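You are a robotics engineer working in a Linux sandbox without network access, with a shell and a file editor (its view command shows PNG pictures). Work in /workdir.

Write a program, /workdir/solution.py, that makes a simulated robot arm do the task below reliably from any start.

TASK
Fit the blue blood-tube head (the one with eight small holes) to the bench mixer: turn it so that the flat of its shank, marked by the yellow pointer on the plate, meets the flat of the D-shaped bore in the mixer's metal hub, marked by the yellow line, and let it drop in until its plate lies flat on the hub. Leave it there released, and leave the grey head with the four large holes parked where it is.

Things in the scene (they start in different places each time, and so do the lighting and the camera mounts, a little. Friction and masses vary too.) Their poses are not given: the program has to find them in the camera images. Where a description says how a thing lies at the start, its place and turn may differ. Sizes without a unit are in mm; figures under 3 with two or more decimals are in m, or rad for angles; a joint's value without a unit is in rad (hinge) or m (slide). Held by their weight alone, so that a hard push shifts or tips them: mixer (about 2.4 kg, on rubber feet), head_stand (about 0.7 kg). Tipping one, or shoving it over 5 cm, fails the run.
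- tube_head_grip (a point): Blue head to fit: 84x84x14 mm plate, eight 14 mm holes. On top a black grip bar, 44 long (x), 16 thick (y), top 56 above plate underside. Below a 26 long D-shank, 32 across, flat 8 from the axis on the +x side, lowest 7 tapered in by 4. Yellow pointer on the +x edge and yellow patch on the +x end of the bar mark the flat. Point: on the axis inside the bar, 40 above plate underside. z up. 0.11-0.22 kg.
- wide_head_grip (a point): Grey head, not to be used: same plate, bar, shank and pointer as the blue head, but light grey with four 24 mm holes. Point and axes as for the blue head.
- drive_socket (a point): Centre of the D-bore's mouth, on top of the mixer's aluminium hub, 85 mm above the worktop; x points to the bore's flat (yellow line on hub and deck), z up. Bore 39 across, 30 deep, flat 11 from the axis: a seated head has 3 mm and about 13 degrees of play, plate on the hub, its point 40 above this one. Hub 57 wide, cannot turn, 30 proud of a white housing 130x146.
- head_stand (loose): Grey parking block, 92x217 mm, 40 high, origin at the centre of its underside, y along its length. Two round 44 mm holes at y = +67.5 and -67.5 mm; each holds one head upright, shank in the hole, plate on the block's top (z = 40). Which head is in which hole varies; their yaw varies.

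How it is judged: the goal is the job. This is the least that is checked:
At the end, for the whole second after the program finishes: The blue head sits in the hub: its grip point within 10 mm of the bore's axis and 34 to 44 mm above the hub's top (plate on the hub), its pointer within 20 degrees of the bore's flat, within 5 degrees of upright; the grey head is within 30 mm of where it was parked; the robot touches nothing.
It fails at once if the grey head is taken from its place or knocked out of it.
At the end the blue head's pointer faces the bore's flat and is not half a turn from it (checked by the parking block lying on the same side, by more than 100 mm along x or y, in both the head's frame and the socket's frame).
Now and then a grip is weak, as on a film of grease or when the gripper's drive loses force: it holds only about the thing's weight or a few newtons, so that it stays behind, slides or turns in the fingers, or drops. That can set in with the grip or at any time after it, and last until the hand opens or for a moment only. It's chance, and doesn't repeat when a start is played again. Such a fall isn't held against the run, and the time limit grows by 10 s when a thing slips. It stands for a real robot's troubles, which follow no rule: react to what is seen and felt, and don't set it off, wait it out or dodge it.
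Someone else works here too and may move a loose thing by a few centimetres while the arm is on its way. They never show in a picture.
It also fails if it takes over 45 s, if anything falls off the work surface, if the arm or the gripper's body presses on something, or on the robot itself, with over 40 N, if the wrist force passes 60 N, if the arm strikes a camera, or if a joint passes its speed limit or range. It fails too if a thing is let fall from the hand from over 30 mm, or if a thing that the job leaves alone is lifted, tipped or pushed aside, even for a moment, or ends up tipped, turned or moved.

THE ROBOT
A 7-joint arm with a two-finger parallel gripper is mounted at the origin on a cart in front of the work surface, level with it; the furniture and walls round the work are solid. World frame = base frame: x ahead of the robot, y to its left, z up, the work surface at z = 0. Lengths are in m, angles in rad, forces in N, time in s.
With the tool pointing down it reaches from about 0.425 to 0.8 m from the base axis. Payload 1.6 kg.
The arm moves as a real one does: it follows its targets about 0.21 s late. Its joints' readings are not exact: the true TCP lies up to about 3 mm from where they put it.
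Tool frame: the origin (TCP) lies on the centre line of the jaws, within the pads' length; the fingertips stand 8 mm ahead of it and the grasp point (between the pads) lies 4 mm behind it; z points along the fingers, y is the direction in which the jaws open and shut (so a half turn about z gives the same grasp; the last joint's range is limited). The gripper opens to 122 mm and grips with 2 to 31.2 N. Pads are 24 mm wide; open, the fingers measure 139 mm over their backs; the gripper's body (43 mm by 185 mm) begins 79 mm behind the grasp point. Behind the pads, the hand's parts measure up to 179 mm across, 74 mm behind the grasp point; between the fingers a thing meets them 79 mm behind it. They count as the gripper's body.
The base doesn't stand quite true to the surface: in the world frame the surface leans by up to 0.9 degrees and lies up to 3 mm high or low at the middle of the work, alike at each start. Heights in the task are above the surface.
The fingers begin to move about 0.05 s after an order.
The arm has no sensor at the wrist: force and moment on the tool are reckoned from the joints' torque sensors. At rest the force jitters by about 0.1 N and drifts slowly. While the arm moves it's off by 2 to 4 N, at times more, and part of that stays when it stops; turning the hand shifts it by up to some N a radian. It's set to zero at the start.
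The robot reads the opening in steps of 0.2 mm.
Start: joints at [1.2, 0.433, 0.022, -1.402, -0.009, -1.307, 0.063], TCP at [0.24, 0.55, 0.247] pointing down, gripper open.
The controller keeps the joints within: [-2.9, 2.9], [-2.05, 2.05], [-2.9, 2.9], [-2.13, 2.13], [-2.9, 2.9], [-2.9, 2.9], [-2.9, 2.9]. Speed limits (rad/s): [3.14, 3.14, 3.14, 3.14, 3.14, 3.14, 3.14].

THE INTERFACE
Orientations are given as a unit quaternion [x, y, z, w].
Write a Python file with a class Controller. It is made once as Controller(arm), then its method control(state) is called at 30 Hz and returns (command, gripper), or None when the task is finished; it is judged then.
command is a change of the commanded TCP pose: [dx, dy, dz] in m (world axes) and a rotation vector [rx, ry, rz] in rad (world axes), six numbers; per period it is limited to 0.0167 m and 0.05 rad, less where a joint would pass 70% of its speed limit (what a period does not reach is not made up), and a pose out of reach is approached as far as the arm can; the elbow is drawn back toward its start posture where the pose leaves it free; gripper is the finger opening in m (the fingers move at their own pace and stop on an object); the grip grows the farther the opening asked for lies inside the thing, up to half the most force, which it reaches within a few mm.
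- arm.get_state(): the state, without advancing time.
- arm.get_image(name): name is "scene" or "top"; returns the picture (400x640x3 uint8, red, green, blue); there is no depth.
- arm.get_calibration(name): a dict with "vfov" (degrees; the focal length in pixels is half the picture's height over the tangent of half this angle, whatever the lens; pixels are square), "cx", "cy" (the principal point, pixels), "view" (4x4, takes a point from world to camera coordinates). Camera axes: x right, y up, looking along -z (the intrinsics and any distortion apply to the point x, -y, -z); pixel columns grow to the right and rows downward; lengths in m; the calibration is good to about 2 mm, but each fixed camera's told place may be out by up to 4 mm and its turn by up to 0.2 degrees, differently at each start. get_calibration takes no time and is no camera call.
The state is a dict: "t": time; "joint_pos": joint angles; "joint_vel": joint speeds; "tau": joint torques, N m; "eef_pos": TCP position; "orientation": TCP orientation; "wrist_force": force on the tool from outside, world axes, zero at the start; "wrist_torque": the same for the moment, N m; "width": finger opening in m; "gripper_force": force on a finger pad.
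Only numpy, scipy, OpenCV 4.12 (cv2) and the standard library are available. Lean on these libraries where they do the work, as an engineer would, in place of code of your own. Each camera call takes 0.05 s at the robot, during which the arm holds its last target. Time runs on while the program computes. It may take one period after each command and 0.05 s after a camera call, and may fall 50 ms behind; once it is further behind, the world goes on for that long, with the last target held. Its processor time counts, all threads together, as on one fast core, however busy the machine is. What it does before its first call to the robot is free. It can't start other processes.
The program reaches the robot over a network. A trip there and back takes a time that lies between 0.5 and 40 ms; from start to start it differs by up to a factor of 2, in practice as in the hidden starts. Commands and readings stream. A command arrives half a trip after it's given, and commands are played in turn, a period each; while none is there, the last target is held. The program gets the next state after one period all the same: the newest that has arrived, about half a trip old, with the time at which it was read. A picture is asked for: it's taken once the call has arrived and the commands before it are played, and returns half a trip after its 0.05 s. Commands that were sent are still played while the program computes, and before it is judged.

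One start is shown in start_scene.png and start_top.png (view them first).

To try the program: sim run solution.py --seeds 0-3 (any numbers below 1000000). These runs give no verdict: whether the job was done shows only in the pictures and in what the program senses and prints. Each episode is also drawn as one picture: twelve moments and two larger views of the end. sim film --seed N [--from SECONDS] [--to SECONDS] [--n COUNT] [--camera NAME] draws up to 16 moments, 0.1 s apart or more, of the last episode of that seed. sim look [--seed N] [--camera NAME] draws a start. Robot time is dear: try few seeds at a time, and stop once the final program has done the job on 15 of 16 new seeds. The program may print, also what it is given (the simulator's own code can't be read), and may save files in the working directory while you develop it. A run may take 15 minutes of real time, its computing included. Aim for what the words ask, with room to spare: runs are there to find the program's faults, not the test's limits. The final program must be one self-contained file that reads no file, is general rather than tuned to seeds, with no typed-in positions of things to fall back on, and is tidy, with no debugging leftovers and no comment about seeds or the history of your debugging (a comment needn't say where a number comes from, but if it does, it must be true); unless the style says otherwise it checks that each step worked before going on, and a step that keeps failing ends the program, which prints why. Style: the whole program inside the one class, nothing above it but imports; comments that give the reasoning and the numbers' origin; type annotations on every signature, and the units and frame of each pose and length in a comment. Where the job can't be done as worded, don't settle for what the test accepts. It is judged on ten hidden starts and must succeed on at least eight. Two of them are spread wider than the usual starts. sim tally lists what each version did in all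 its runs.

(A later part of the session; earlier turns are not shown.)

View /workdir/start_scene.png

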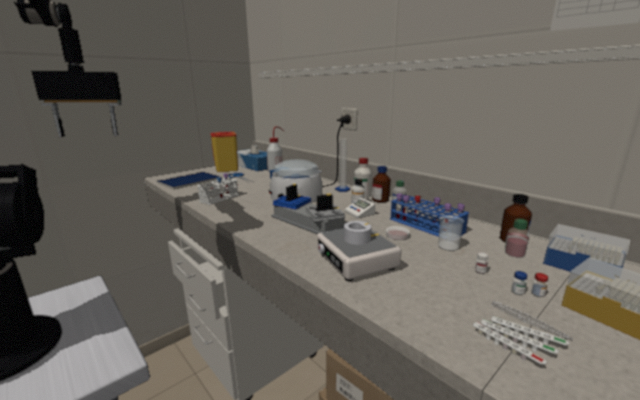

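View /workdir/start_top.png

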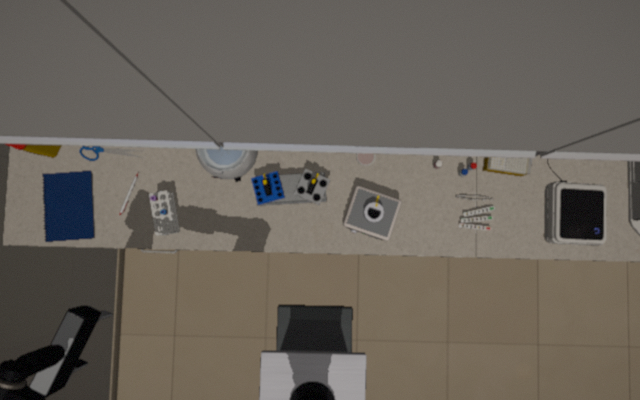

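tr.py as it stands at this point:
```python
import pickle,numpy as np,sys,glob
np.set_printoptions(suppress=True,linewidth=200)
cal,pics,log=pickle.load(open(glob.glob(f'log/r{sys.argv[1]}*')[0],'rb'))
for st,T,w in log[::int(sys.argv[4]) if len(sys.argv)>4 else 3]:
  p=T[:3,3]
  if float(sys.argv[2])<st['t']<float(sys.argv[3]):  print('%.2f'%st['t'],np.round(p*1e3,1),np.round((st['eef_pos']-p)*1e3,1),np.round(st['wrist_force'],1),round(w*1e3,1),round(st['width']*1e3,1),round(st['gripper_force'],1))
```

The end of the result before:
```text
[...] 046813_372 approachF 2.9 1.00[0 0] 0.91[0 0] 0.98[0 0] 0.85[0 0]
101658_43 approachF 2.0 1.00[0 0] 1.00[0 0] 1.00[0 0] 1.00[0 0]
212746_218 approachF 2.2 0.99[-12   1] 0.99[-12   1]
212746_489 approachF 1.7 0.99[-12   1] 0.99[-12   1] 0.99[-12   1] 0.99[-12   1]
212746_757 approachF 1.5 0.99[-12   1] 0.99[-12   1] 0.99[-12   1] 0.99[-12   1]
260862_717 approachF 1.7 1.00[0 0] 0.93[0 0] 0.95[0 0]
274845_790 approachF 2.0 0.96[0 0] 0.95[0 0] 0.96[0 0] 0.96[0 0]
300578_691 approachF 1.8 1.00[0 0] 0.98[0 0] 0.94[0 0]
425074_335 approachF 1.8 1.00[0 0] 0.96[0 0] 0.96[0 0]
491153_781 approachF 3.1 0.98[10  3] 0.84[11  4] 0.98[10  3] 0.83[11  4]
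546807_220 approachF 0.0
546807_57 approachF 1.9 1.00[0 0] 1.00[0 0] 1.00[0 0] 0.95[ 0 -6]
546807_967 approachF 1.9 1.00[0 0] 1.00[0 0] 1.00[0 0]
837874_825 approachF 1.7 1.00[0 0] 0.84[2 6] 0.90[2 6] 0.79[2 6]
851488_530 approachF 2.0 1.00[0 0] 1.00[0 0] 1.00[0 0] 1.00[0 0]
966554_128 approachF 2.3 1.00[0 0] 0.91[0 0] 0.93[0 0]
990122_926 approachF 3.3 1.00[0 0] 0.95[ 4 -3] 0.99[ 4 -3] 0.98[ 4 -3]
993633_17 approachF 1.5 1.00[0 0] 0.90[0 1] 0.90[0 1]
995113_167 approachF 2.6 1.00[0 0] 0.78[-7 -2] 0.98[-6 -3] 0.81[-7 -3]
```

```bash
cd /workdir; md5sum solution.py; sim run solution.py --seeds 100-107
```

```text
d57751c3c6fcded180574513a4be9807  solution.py
seed 100: ran (18.01 s, 1.21 s of it while the program computed)
  peaks (forces smoothed over 0.04 s; joint_speed as a share of its limit): {'wrist_N': 5.75, 'joint_speed': 0.24}
  printed:
    The blue head is seated, at 16.3 s.
seed 101: ran (17.77 s, 1.0 s of it while the program computed)
  peaks (forces smoothed over 0.04 s; joint_speed as a share of its limit): {'wrist_N': 5.57, 'joint_speed': 0.22}
  printed:
    The blue head is seated, at 16.2 s.
seed 102: ran (24.12 s, 1.27 s of it while the program computed)
  peaks (forces smoothed over 0.04 s; joint_speed as a share of its limit): {'wrist_N': 3.06, 'joint_speed': 0.35}; upsets: ['mixer was moved 26 mm at 10.2 s']
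  printed:
    At 6.3 s: the pads press weakly.
    At 12.4 s: the mixer was moved.
    The blue head is seated, at 22.5 s.
seed 103: ran (21.35 s, 1.32 s of it while the program computed)
  peaks (forces smoothed over 0.04 s; joint_speed as a share of its limit): {'wrist_N': 6.79, 'joint_speed': 0.24}; upsets: ['mixer was moved 18 mm at 8.6 s']
  printed:
    At 9.8 s: the mixer was moved.
    The blue head is seated, at 19.7 s.
seed 104: ran (17.79 s, 0.98 s of it while the program computed)
  peaks (forces smoothed over 0.04 s; joint_speed as a share of its limit): {'wrist_N': 8.02, 'joint_speed': 0.25}
  printed:
    The blue head is seated, at 16.2 s.
seed 105: ran (21.53 s, 1.55 s of it while the program computed)
  peaks (forces smoothed over 0.04 s; joint_speed as a share of its limit): {'wrist_N': 2.47, 'joint_speed': 0.22}; upsets: ['mixer was moved 29 mm at 8.8 s']
  printed:
    At 9.7 s: the mixer was moved.
    The blue head is seated, at 19.8 s.
seed 106: ran (18.5 s, 0.93 s of it while the program computed)
  peaks (forces smoothed over 0.04 s; joint_speed as a share of its limit): {'wrist_N': 5.32, 'joint_speed': 0.42}
  printed:
    The blue head is seated, at 16.8 s.
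seed 107: ran (17.59 s, 1.06 s of it while the program computed)
  peaks (forces smoothed over 0.04 s; joint_speed as a share of its limit): {'wrist_N': 5.76, 'joint_speed': 0.31}
  printed:
    The blue head is seated, at 16.0 s.
seed 100 drawn, picture: /workdir/pics/film_42_100.png
seed 101 drawn, picture: /workdir/pics/film_42_101.png
seed 102 drawn, picture: /workdir/pics/film_42_102.png
seed 103 drawn, picture: /workdir/pics/film_42_103.png
seed 104 drawn, picture: /workdir/pics/film_42_104.png
seed 105 drawn, picture: /workdir/pics/film_42_105.png
seed 106 drawn, picture: /workdir/pics/film_42_106.png
seed 107 drawn, picture: /workdir/pics/film_42_107.png
8 run
```

```bash
cd /workdir; sim run solution.py --seeds 108-115; cat > ends.py <<'E'
import cv2,numpy as np,glob,sys
for name,seeds in (('a.png',range(100,108)),('b.png',range(108,116))):
    o=[]
    for s in seeds:
        im=cv2.imread(sorted(glob.glob(f'pics/film_*_{s}.png'))[-1])
        t=np.hstack([im[835:975,130:450],im[850:990,780:1080]]);t=cv2.resize(t,None,fx=1.55,fy=1.55,interpolation=cv2.INTER_CUBIC);cv2.putText(t,str(s),(5,20),0,.7,(0,0,255),2);o.append(t)
    cv2.imwrite(name,np.hstack([np.vstack(o[:4]),np.vstack(o[4:])]))
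E
python3 ends.py
```

View /workdir/a.png

View /workdir/b.png

```text
seed 108: ran (21.64 s, 1.58 s of it while the program computed)
  peaks (forces smoothed over 0.04 s; joint_speed as a share of its limit): {'wrist_N': 6.12, 'joint_speed': 0.22}; upsets: ['mixer was moved 27 mm at 8.7 s']
  printed:
    At 9.9 s: the mixer was moved.
    The blue head is seated, at 20.0 s.
seed 109: ran (17.74 s, 1.1 s of it while the program computed)
  peaks (forces smoothed over 0.04 s; joint_speed as a share of its limit): {'wrist_N': 4.42, 'joint_speed': 0.22}
  printed:
    The blue head is seated, at 16.1 s.
seed 110: ran (17.66 s, 1.08 s of it while the program computed)
  peaks (forces smoothed over 0.04 s; joint_speed as a share of its limit): {'wrist_N': 3.13, 'joint_speed': 0.19}
  printed:
    The blue head is seated, at 16.0 s.
seed 111: ran (17.47 s, 1.07 s of it while the program computed)
  peaks (forces smoothed over 0.04 s; joint_speed as a share of its limit): {'wrist_N': 3.96, 'joint_speed': 0.23}
  printed:
    The blue head is seated, at 15.9 s.
seed 112: ran (17.35 s, 0.98 s of it while the program computed)
  peaks (forces smoothed over 0.04 s; joint_speed as a share of its limit): {'wrist_N': 8.96, 'joint_speed': 0.18}
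  printed:
    The blue head is seated, at 15.7 s.
seed 113: ran (18.08 s, 0.81 s of it while the program computed)
  peaks (forces smoothed over 0.04 s; joint_speed as a share of its limit): {'wrist_N': 2.73, 'joint_speed': 0.24}
  printed:
    The blue head is seated, at 16.5 s.
seed 114: ran (19.25 s, 1.2 s of it while the program computed)
  peaks (forces smoothed over 0.04 s; joint_speed as a share of its limit): {'wrist_N': 4.04, 'joint_speed': 0.43}
  printed:
    The blue head is seated, at 17.5 s.
seed 115: ran (17.93 s, 1.24 s of it while the program computed)
  peaks (forces smoothed over 0.04 s; joint_speed as a share of its limit): {'wrist_N': 5.03, 'joint_speed': 0.32}
  printed:
    The blue head is seated, at 16.1 s.
seed 108 drawn, picture: /workdir/pics/film_50_108.png
seed 109 drawn, picture: /workdir/pics/film_50_109.png
seed 110 drawn, picture: /workdir/pics/film_50_110.png
seed 111 drawn, picture: /workdir/pics/film_50_111.png
seed 112 drawn, picture: /workdir/pics/film_50_112.png
seed 113 drawn, picture: /workdir/pics/film_50_113.png
seed 114 drawn, picture: /workdir/pics/film_50_114.png
seed 115 drawn, picture: /workdir/pics/film_50_115.png
8 run
```

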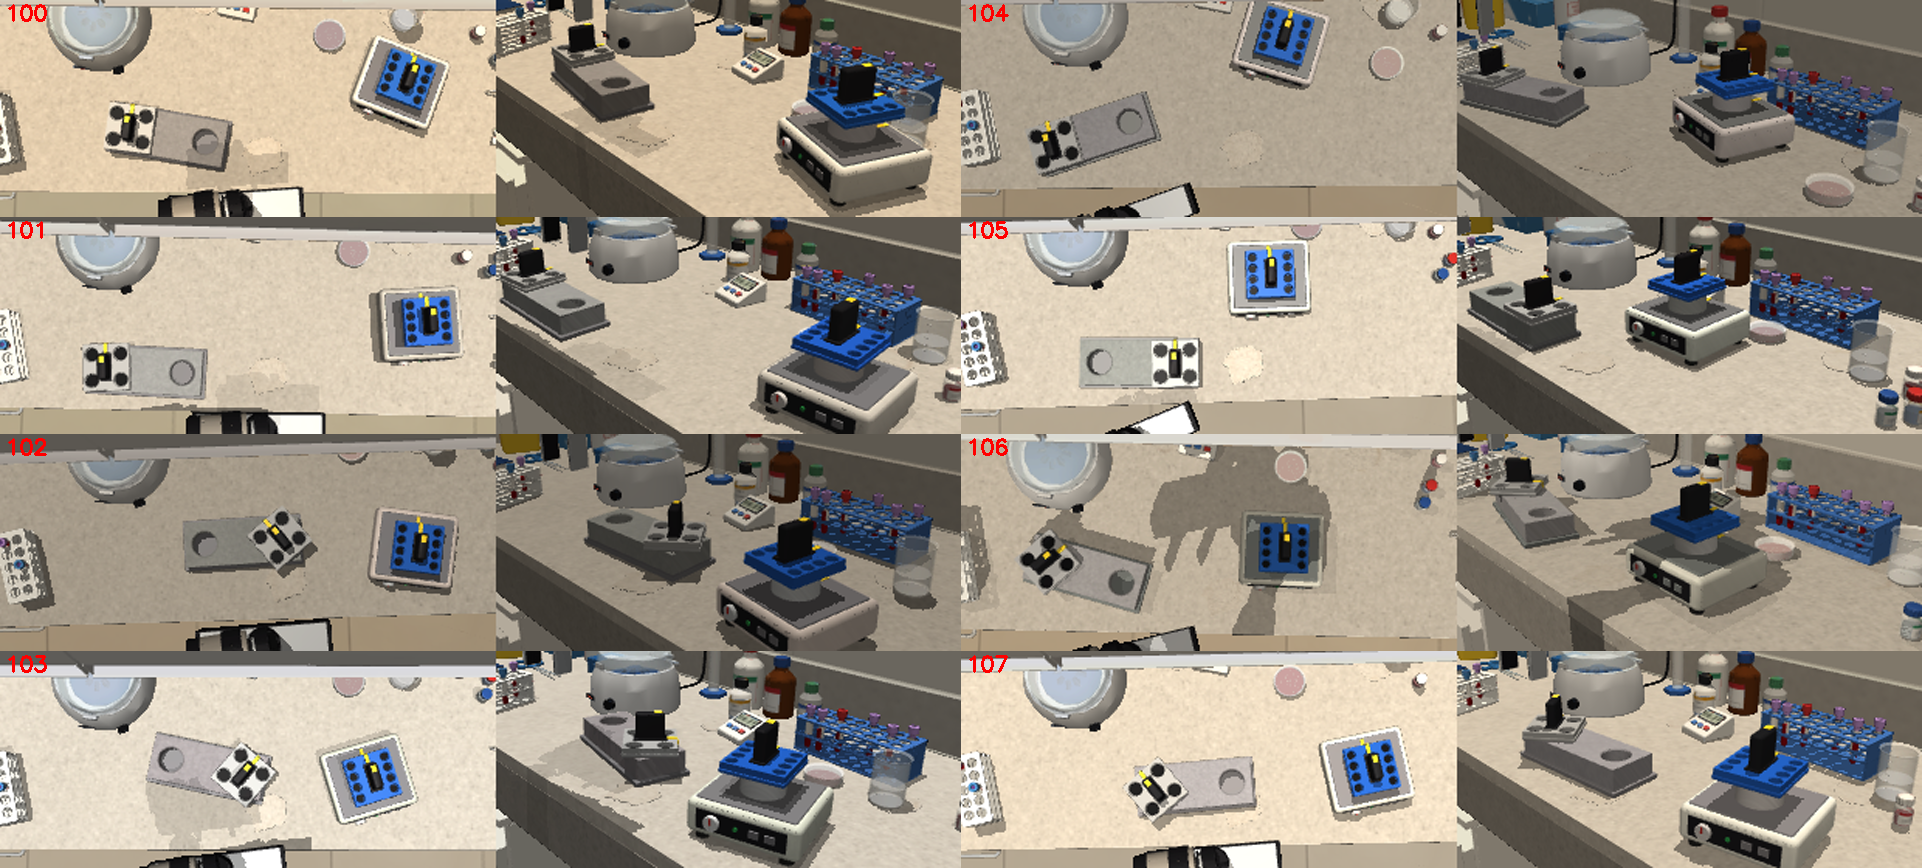

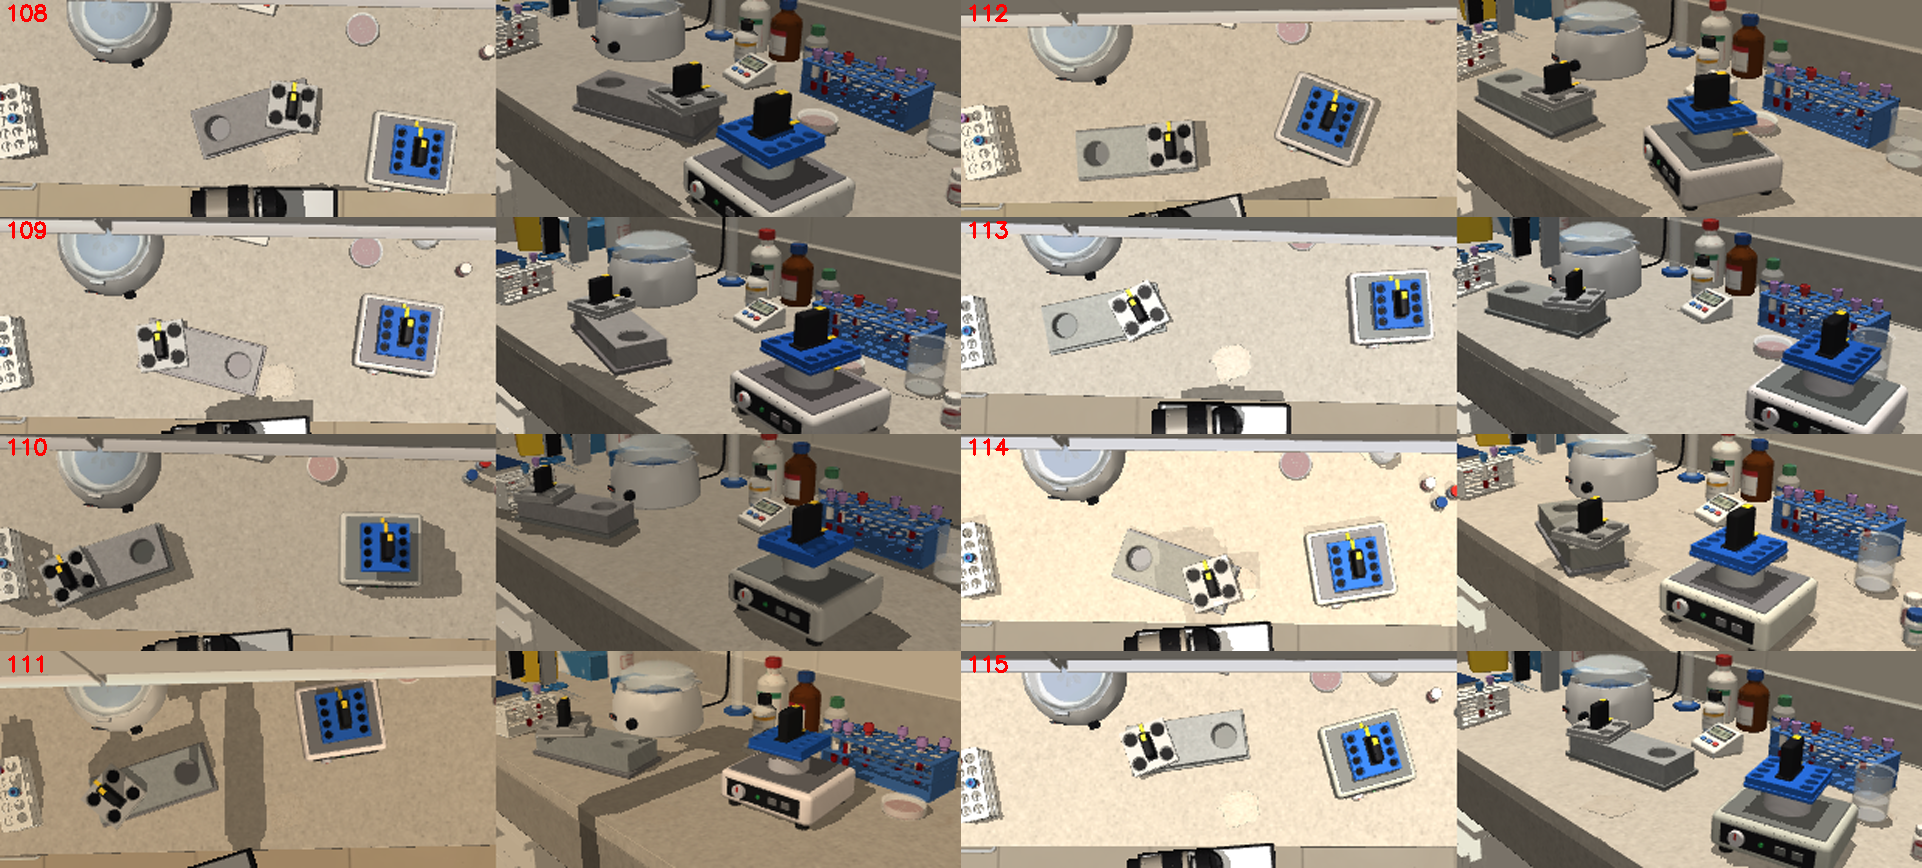

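```bash
cd /workdir; md5sum solution.py; sim tally | tail -30; mkdir -p dev && mv grab.py ex.py v*.py u.py g.py off*.py rp.py fall.py stress.py tr.py ends.py dev.py devtail.py drop.py droptail.py a.png b.png c.png data log dev/; rm -rf __pycache__; ls
```

```text
d57751c3c6fcded180574513a4be9807  solution.py
version 1, grab.py: 10 runs, on seeds 0-9; peak wrist force 0 N, highest fall 0 mm, largest shift of a thing to be left alone 0 mm
version 2, ex.py: 2 runs, on seeds 6-7; peak wrist force 14 N, highest fall 0 mm, largest shift of a thing to be left alone 0 mm
version 3, dev.py: 4 runs, on seeds 10-13; peak wrist force 9 N, highest fall 0 mm, largest shift of a thing to be left alone 1 mm
version 4, drop.py: 2 runs, on seeds 20-21; peak wrist force 7 N, highest fall 57 mm, largest shift of a thing to be left alone 6 mm
version 5, drop.py: 4 runs, on seeds 20,22-24; peak wrist force 36 N, highest fall 44 mm, largest shift of a thing to be left alone 73 mm
version 6, drop.py: 4 runs, on seeds 20,22-23,25; peak wrist force 19 N, highest fall 58 mm, largest shift of a thing to be left alone 62 mm
version 7, drop.py: 2 runs, on seeds 20,23; peak wrist force 8 N, highest fall 35 mm, largest shift of a thing to be left alone 4 mm
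version 8, dev.py: 6 runs, on seeds 30-35; peak wrist force 7 N, highest fall 0 mm, largest shift of a thing to be left alone 3 mm
version 9, solution.py as it stands: 16 runs, on seeds 100-115; peak wrist force 9 N, highest fall 0 mm, largest shift of a thing to be left alone 8 mm
dev
pics
solution.py
start_scene.png
start_top.png
```

```bash
cd /workdir; for s in $(seq 100 115); do sim film --seed $s --n 2 --camera top; done 2>&1 | tail -18; python3 -c "
import cv2,glob,os
f=max(glob.glob('pics/*'),key=os.path.getmtime);print(f,cv2.imread(f).shape)"
```

```text
picture: /workdir/pics/part_0_100.png
picture: /workdir/pics/part_1_101.png
picture: /workdir/pics/part_2_102.png
picture: /workdir/pics/part_3_103.png
picture: /workdir/pics/part_4_104.png
picture: /workdir/pics/part_5_105.png
picture: /workdir/pics/part_6_106.png
picture: /workdir/pics/part_7_107.png
picture: /workdir/pics/part_8_108.png
picture: /workdir/pics/part_9_109.png
picture: /workdir/pics/part_10_110.png
picture: /workdir/pics/part_11_111.png
picture: /workdir/pics/part_12_112.png
picture: /workdir/pics/part_13_113.png
picture: /workdir/pics/part_14_114.png
picture: /workdir/pics/part_15_115.png
pics/part_15_115.png (450, 1200, 3)
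```

```bash
cd /workdir; python3 - <<'E'
import cv2,glob,numpy as np
o=[]
for s in range(100,116):
    im=cv2.imread(glob.glob(f'pics/part_*_{s}.png')[0]).astype(int);a,b=im[140:300,60:540],im[140:300,660:1140]
    d=np.clip(128+2*(b-a),0,255).astype(np.uint8).copy();cv2.putText(d,str(s),(5,15),0,.5,(0,0,255),1);o.append(cv2.resize(d,None,fx=1.3,fy=1.3))
o+=[o[0]*0]*2
cv2.imwrite('dev/a.png',np.vstack([np.hstack(o[i:i+3]) for i in range(0,18,3)]))
E
```

View /workdir/dev/a.png

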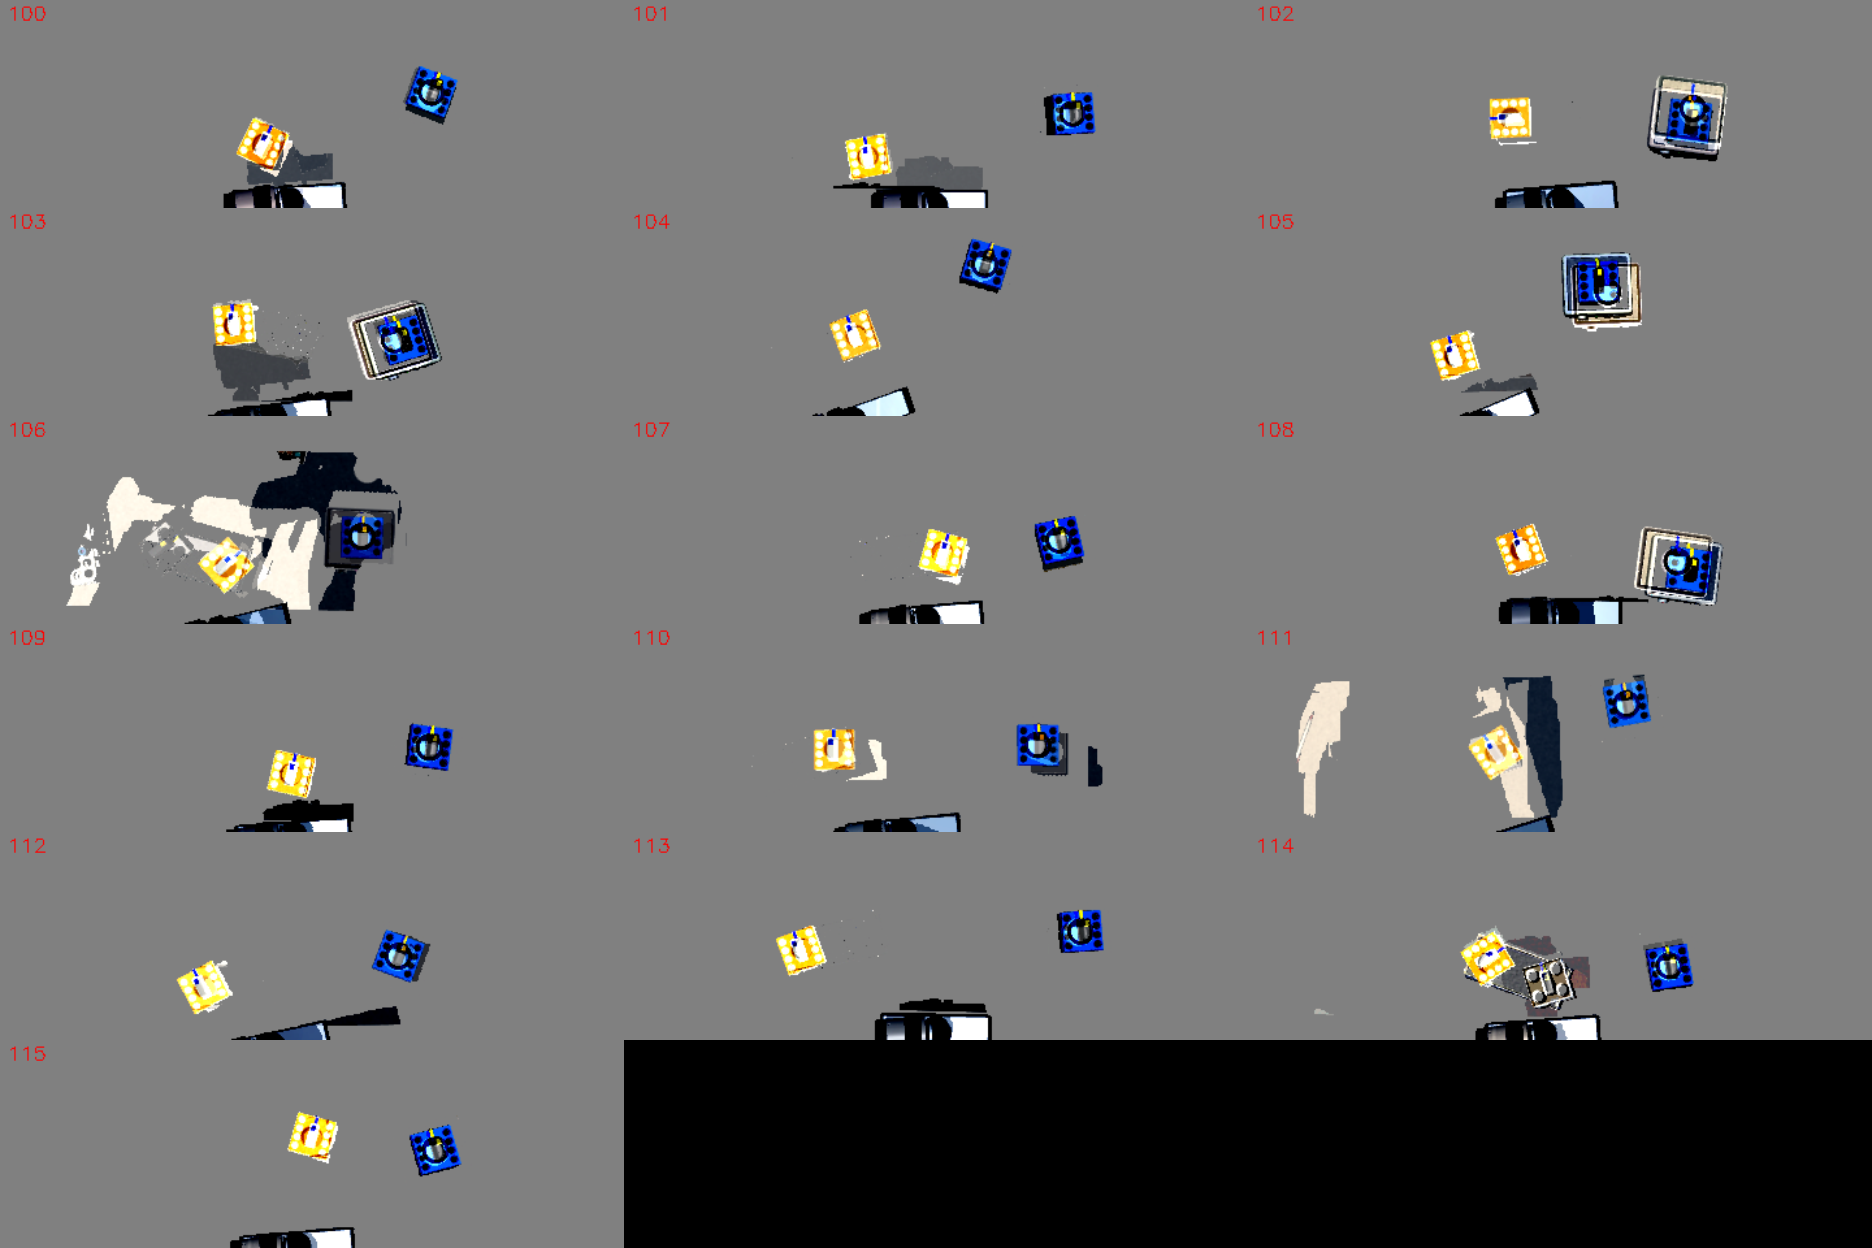

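```bash
cd /workdir; mkdir -p log; cat solution.py dev/devtail.py > dev/dev.py; sim run dev/dev.py --seeds 114; id=$(ls log | cut -c2-7); python3 dev/tr.py $id 4.3 9.2 2; sim film --seed 114 --from 5 --to 8.5 --n 8 --camera scene; sim tally | tail -1
```

```text
seed 114: ran (35.54 s, 2.09 s of it while the program computed)
  peaks (forces smoothed over 0.04 s; joint_speed as a share of its limit): {'wrist_N': 5.27, 'joint_speed': 0.43}
  printed:
    id 015257_977
    head [566.6 155.7  40. ] [  0.    0.  -56.7] hub [ 554.3 -220.2   85. ] [0.  0.  9.1]
     4.5 look1 [566.6 156.1  38.3] [  0.    0.  -56.3] d [-0.1  0.4 -1.7] q 0.95
     5.9 look2 [567.1 156.3  38.6] [  0.    0.  -57.1] d [ 0.5  0.6 -1.4] q 0.94
     7.2 close True [0. 0. 0.] Fmax [1.9 0.9 2.6] 15.2
     8.5 look3 [558.6 149.5 118.1] [  0.    3.2 -56.8] d [-3.2 -8.6  7.8] q 0.91
     8.5 look3 [558.6 149.4 118.2] [  0.    2.7 -56.8] d [-8.2 -1.2 -3.8] q 0.91
     11.8 lower Fmax [2.  2.  8.9] Fend [ 0.9 -0.2  7.8]
    At 12.8 s: the grip is weak; the head is put back.
     16.3 look4 [564.2 154.2  40.7] [  0.5  -1.6 -55.6] d [ 0.3 -0.6  0.7] q 0.87
     16.3 look4 [564.6 154.5  40.7] [ -2.2   0.2 124.1] d [ 3.1 -4.3 -1. ] q 0.76
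     16.3 look4 [564.3 154.1  40.2] [  0.5  -2.3 -55.6] d [ 2.7 -4.7 -1.5] q 0.87
     16.3 look4 [564.4 154.1  41.2] [  0.8  -2.5 -55.7] d [-0.3 -2.6 18.2] q 0.87
     16.3 look4 [564.4 153.8  42. ] [  0.7  -3.3 -55.6] d [-1.7  2.9  0.3] q 0.86
     16.3 look4 [564.  154.2  40.7] [ -0.1  -2.7 -55.5] d [-0.3  0.1  0.5] q 0.87
     rel [ 68.9 368.1 -44.3] [  0.    0.  -64.6]
     20.8 look5 [563.5 155.   38.3] [  0.    0.  -54.7] d [-0.5  0.8 -2.4] q 0.90
     22.3 look6 [563.6 155.   38.9] [  0.    0.  -54.7] d [-0.4  0.7 -1.8] q 0.93
     23.6 close True [0. 0. 0.] Fmax [0.9 0.7 3.3] 15.6
     25.1 look7 [556.1 147.7 137.6] [  0.1  -0.9 -55.6] d [-8.5 -4.5 -0.2] q 0.93
     25.1 look7 [556.3 147.9 137.6] [  0.1  -0.7 -55.6] d [ -3.5 -11.5  -0.8] q 0.93
     27.7 look8 [ 549.3 -212.7  138.3] [ 0.1 -0.3  9.2] d [-4.1  6.6 -1.1] q 0.94
     27.7 look8 [ 549.4 -212.6  138.2] [ 0.1 -0.4  9.2] d [-12.4   5.3  -2.4] q 0.94
     30.7 lower Fmax [2.5 1.4 7.7] Fend [-0.6 -1.2  6.7]
     30.9 look9 [ 552.2 -220.1   85.4] [0.2 1.2 9.2] d [ 0.   0.3 -1.1] q 0.92
     30.9 look9 [ 552.4 -219.4   85.2] [0.2 1.1 9.2] d [-8.7 -0.4 -1.8] q 0.92
     33.9 look10 [ 550.5 -219.4   84.7] [-1.5  1.5  9.2] d [ 0.5 -0.7 -0.3] q 0.94
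     33.9 look10 [ 550.4 -219.4   84.6] [-1.6  1.4  9.1] d [-0.1 -0.  -0. ] q 0.94
     rel [-3.7  1.3 -0.4] [ 0.  0. -0.]
    The blue head is seated, at 33.9 s.
seed 114 drawn, picture: /workdir/pics/film_51_114.png
1 run
4.31 [566.6 155.7 129. ] [-1.3 -0.6  1.6] [-2.7  0.3 -0.2] 52.0 51.9 0.0
4.38 [566.6 155.7 129. ] [-1.2 -0.6  1.5] [-2.5  0.5 -0.2] 52.0 51.9 0.0
4.56 [566.6 155.7 128.7] [-1.1 -0.6  1.9] [-2.4  0.4 -0. ] 52.0 51.9 0.0
4.62 [566.6 155.7 126.6] [-1.1 -0.6  4.1] [-2.3  0.3  0.1] 52.0 51.9 0.0
4.69 [566.6 155.7 122.8] [-1.  -0.5  7.6] [-2.2  0.3  0.1] 52.0 51.9 0.0
4.76 [566.6 155.7 117.7] [-1.  -0.5 11.7] [-2.8  0.2 -0.1] 52.0 51.9 0.0
4.83 [566.6 155.7 111.6] [-0.9 -0.4 16.4] [-2.7  0.2  0.5] 52.0 51.9 0.0
4.89 [566.6 155.7 104.9] [-0.6 -0.3 21.2] [-2.3  0.1  0.8] 52.0 51.9 0.0
4.96 [566.6 155.7  98.1] [-0.5 -0.3 25.3] [-1.7 -0.   1.3] 52.0 51.9 0.0
5.03 [566.6 155.7  91.4] [-0.4 -0.4 26.4] [-2.4 -0.6  0.8] 52.0 51.9 0.0
5.09 [566.6 155.7  85.3] [-0.8 -0.3 25.5] [-2.9 -0.6  0.3] 52.0 51.9 0.0
5.16 [566.6 155.7  80.2] [-0.8 -0.3 23.4] [-3.1 -1.7 -0.4] 52.0 51.9 0.0
5.22 [566.6 155.7  76.4] [-1.  -0.4 20.2] [-3.4 -1.2  0. ] 52.0 51.9 0.0
5.29 [566.6 155.7  74.3] [-1.1 -0.4 16. ] [-3.7 -0.9  0.4] 52.0 51.9 0.0
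5.36 [566.6 155.7  74. ] [-1.2 -0.5 11. ] [-3.9 -0.3  0. ] 52.0 51.9 0.0
5.42 [566.6 155.7  74. ] [-1.3 -0.5  7.2] [-4.   0.1  0. ] 52.0 51.9 0.0
5.49 [566.6 155.7  74. ] [-1.2 -0.6  4.9] [-3.6 -0.1  0.1] 52.0 51.9 0.0
5.56 [566.6 155.7  74. ] [-1.1 -0.6  3.6] [-3.7 -0.1 -0.2] 52.0 51.9 0.0
5.62 [566.6 155.7  74. ] [-1.1 -0.5  2.8] [-3.7 -0.1  0.1] 52.0 51.9 0.0
5.69 [566.6 155.7  74. ] [-1.  -0.5  2.4] [-3.7 -0.1  0.3] 52.0 51.9 0.0
5.76 [566.6 155.7  74. ] [-1.1 -0.6  1.9] [-3.5 -0.4  0.1] 52.0 51.9 0.0
5.94 [566.6 155.7  74. ] [-1.3 -0.6  1. ] [-3.2 -0.6  0.3] 38.0 51.9 0.0
6.01 [566.6 155.7  74. ] [-1.3 -0.6  0.8] [-3.2 -0.6  0.4] 38.0 48.8 0.0
6.08 [566.6 155.7  74. ] [-1.3 -0.6  0.6] [-3.4 -0.6  0.4] 38.0 41.1 0.0
6.14 [566.6 155.7  74. ] [-1.4 -0.6  0.3] [-3.4 -0.8  0.3] 37.0 38.8 0.0
6.21 [566.6 155.7  74. ] [-1.5 -0.7  0.1] [-3.4 -0.7  0.1] 35.0 37.4 0.0
6.28 [566.6 155.7  74. ] [-1.3 -0.5 -0.2] [-3.4 -0.6  0.2] 33.0 35.6 0.1
6.34 [566.6 155.7  74. ] [-0.8 -0.3 -0.3] [-2.7 -0.3 -0.1] 31.0 33.7 0.1
6.41 [566.6 155.7  74. ] [-0.7 -0.2 -0.5] [-2.8 -0.5  0.1] 29.0 31.7 0.2
6.47 [566.6 155.7  74. ] [-1.  -0.4 -0.8] [-2.8 -0.6 -0.3] 27.0 29.6 0.1
6.54 [566.6 155.7  74. ] [-1.3 -0.5 -0.9] [-3.  -0.7  0. ] 25.0 27.6 0.0
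6.61 [566.6 155.7  74. ] [-1.6 -0.7 -0.7] [-3.3 -1.1 -0.4] 23.0 25.7 0.0
6.67 [566.6 155.7  74. ] [-1.3 -0.4 -0.2] [-3.1 -0.6 -0.9] 21.0 23.7 0.3
6.74 [566.6 155.7  74. ] [-1.1  0.   0.4] [-2.9 -0.6 -1.1] 19.0 21.7 0.6
6.81 [566.6 155.7  74. ] [-0.8  0.5  1.1] [-3.  -0.4 -1. ] 17.0 19.6 0.7
6.88 [566.6 155.7  74. ] [-0.4  0.9  1.6] [-2.9 -0.3 -0.6] 0.0 17.7 0.9
6.94 [566.6 155.7  74. ] [-0.3  1.6  2. ] [-2.5 -0.5 -1.6] 0.0 16.3 15.2
7.01 [566.6 155.7  74. ] [-0.7  2.1  1.8] [-2.  -1.2 -1.9] 0.0 16.3 15.2
7.08 [566.6 155.7  74. ] [-1.2  2.8  1.8] [-1.8 -1.2 -2.3] 0.0 16.3 15.2
7.14 [566.6 155.7  74. ] [-1.7  3.5  1.7] [-1.6 -0.8 -1.6] 0.0 16.3 15.2
7.21 [566.6 155.7  74. ] [-1.7  3.4  1.7] [-1.5  0.  -1.4] 0.0 16.3 15.2
7.28 [566.6 155.7  74.5] [-1.5  3.1  1.3] [-1.7  0.6 -1.4] 0.0 16.3 15.2
7.34 [566.6 155.7  77.9] [-1.4  2.8 -2.1] [-1.3  1.2 -1.9] 0.0 16.3 15.2
7.41 [566.6 155.7  84.1] [-1.7  1.6 -8. ] [-1.5  0.9 -2.2] 0.0 16.3 15.2
7.47 [566.6 155.7  92.6] [ -2.3  -0.  -15. ] [-1.4  0.4 -2.9] 0.0 16.3 15.2
7.54 [566.6 155.7 102.7] [ -3.6  -1.3 -22.2] [-0.9  1.1 -3.2] 0.0 16.3 15.2
7.61 [566.6 155.7 113.8] [ -5.2  -2.2 -28.4] [-3.   1.1 -3.8] 0.0 16.3 15.2
7.67 [566.6 155.7 125.4] [ -5.   -2.6 -32.1] [-3.3  0.2 -3.3] 0.0 16.3 15.2
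7.74 [566.6 155.7 136.9] [ -4.9  -3.8 -33.8] [-4.4 -0.2 -2.8] 0.0 16.3 15.1
7.81 [566.6 155.7 147.6] [ -4.   -4.7 -33.9] [-3.2 -0.1 -3.1] 0.0 16.3 15.1
7.88 [566.6 155.7 156.9] [ -2.7  -5.6 -32.3] [-1.9 -0.5 -4. ] 0.0 16.0 10.9
7.94 [566.6 155.7 156.9] [ -2.5  -6.7 -21.7] [-3.3 -0.4 -3.3] 0.0 16.0 15.6
8.01 [566.6 155.7 156.9] [ -1.8  -7.7 -12.5] [-4.2 -0.8 -2.9] 0.0 16.0 15.6
8.07 [566.6 155.7 156.9] [-0.7 -8.  -6.2] [-2.8 -1.4 -2.2] 0.0 16.0 15.6
8.14 [566.6 155.7 156.9] [-1.  -5.8 -2.9] [-2.5 -0.7 -2.4] 0.0 16.0 15.6
8.21 [566.6 155.7 156.9] [-1.4 -4.  -1.3] [-3.2 -0.9 -2.6] 0.0 16.0 15.6
8.28 [566.6 155.7 156.9] [-1.5 -2.9 -0.3] [-2.7 -0.1 -3.2] 0.0 16.0 15.6
8.34 [566.6 155.7 156.9] [-1.5 -2.4  0.3] [-3.1 -0.  -3.2] 0.0 16.0 15.6
8.69 [566.9 155.9 155.1] [-1.5 -1.1  3.2] [-3.6 -0.5 -3.4] 0.0 16.0 15.6
8.76 [567.7 156.4 150.5] [-2.2 -1.5  7.9] [-3.6 -0.4 -3.3] 0.0 16.0 15.6
8.82 [568.7 157.1 143.8] [-3.2 -2.1 14.5] [-3.5 -0.3 -3.2] 0.0 16.0 15.6
8.89 [570.  157.9 136.2] [-3.7 -2.6 22.1] [-3.4 -0.5 -3. ] 0.0 16.0 15.6
8.96 [571.2 158.8 128.6] [-2.3 -2.6 28.7] [-3.5 -0.9 -1.5] 0.0 16.0 15.6
9.03 [572.3 159.5 122. ] [ 0.  -1.4 29.9] [-2.4 -0.7 -2.2] 0.0 16.0 15.6
9.09 [573.  160.  117.3] [-1.4 -0.7 26.6] [-3.  -0.4 -1.2] 0.0 16.0 15.6
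9.16 [573.3 160.2 115.6] [-3.2 -0.8 20.3] [-3.8 -0.1 -1.1] 0.0 16.0 15.6
picture: /workdir/pics/part_16_114.png
version 10, dev/dev.py: 1 runs, on seeds 114; peak wrist force 5 N, highest fall 0 mm, largest shift of a thing to be left alone 10 mm
```

View /workdir/pics/part_16_114.png

```bash
cd /workdir; sim film --seed 114 --from 6.7 --to 8.2 --n 16 --camera scene; python3 - <<'E'
import cv2,glob,os,numpy as np
f=max(glob.glob('pics/part*'),key=os.path.getmtime);im=cv2.imread(f);print(im.shape)
h,w=im.shape[0]//4,im.shape[1]//4
o=[cv2.resize(im[r*h+int(.3*h):r*h+int(.64*h),c*w+int(.31*w):c*w+int(.56*w)],(400,400),interpolation=cv2.INTER_CUBIC) for r in range(4) for c in range(4)]
cv2.imwrite('dev/a.png',np.vstack([np.hstack(o[i:i+4]) for i in range(0,16,4)]))
E
```

View /workdir/dev/a.png

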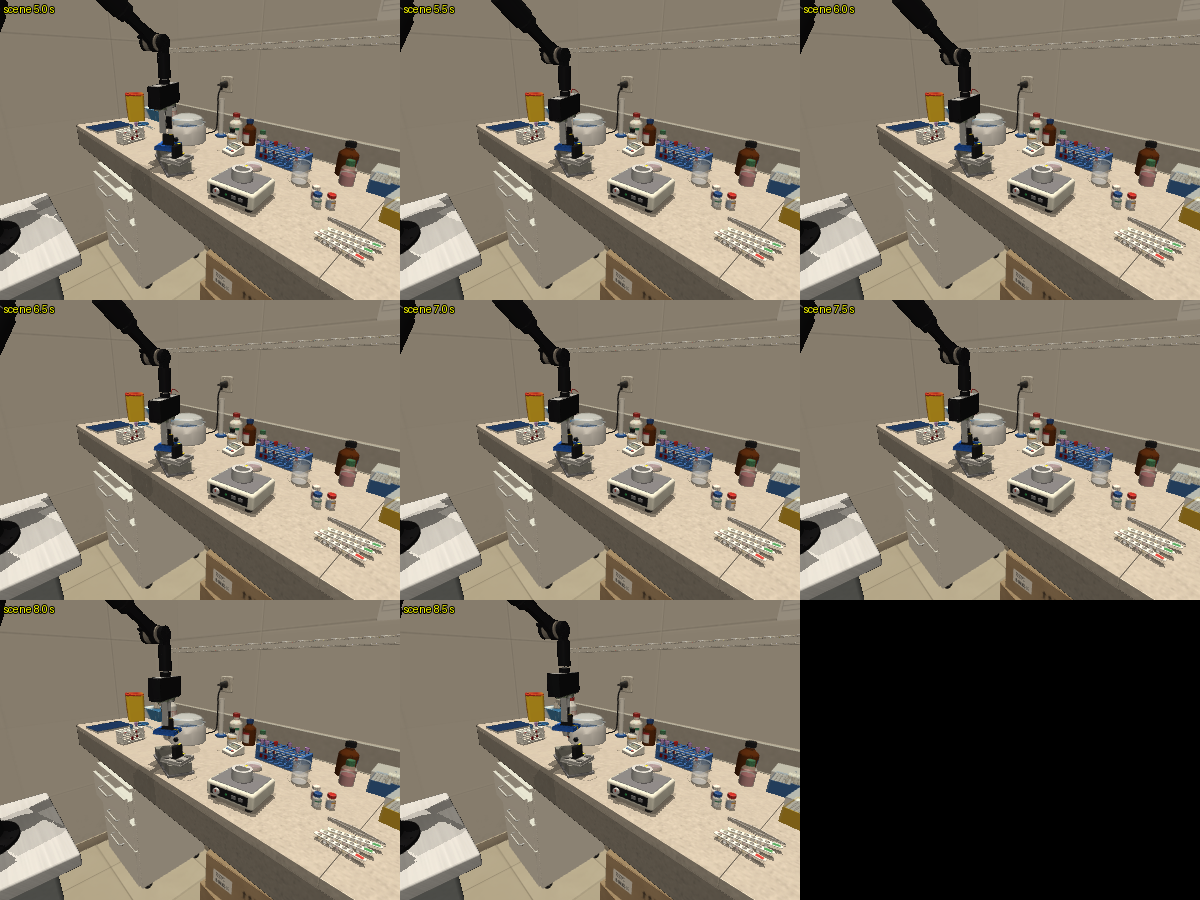

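```text
picture: /workdir/pics/part_17_114.png
(900, 1200, 3)
```

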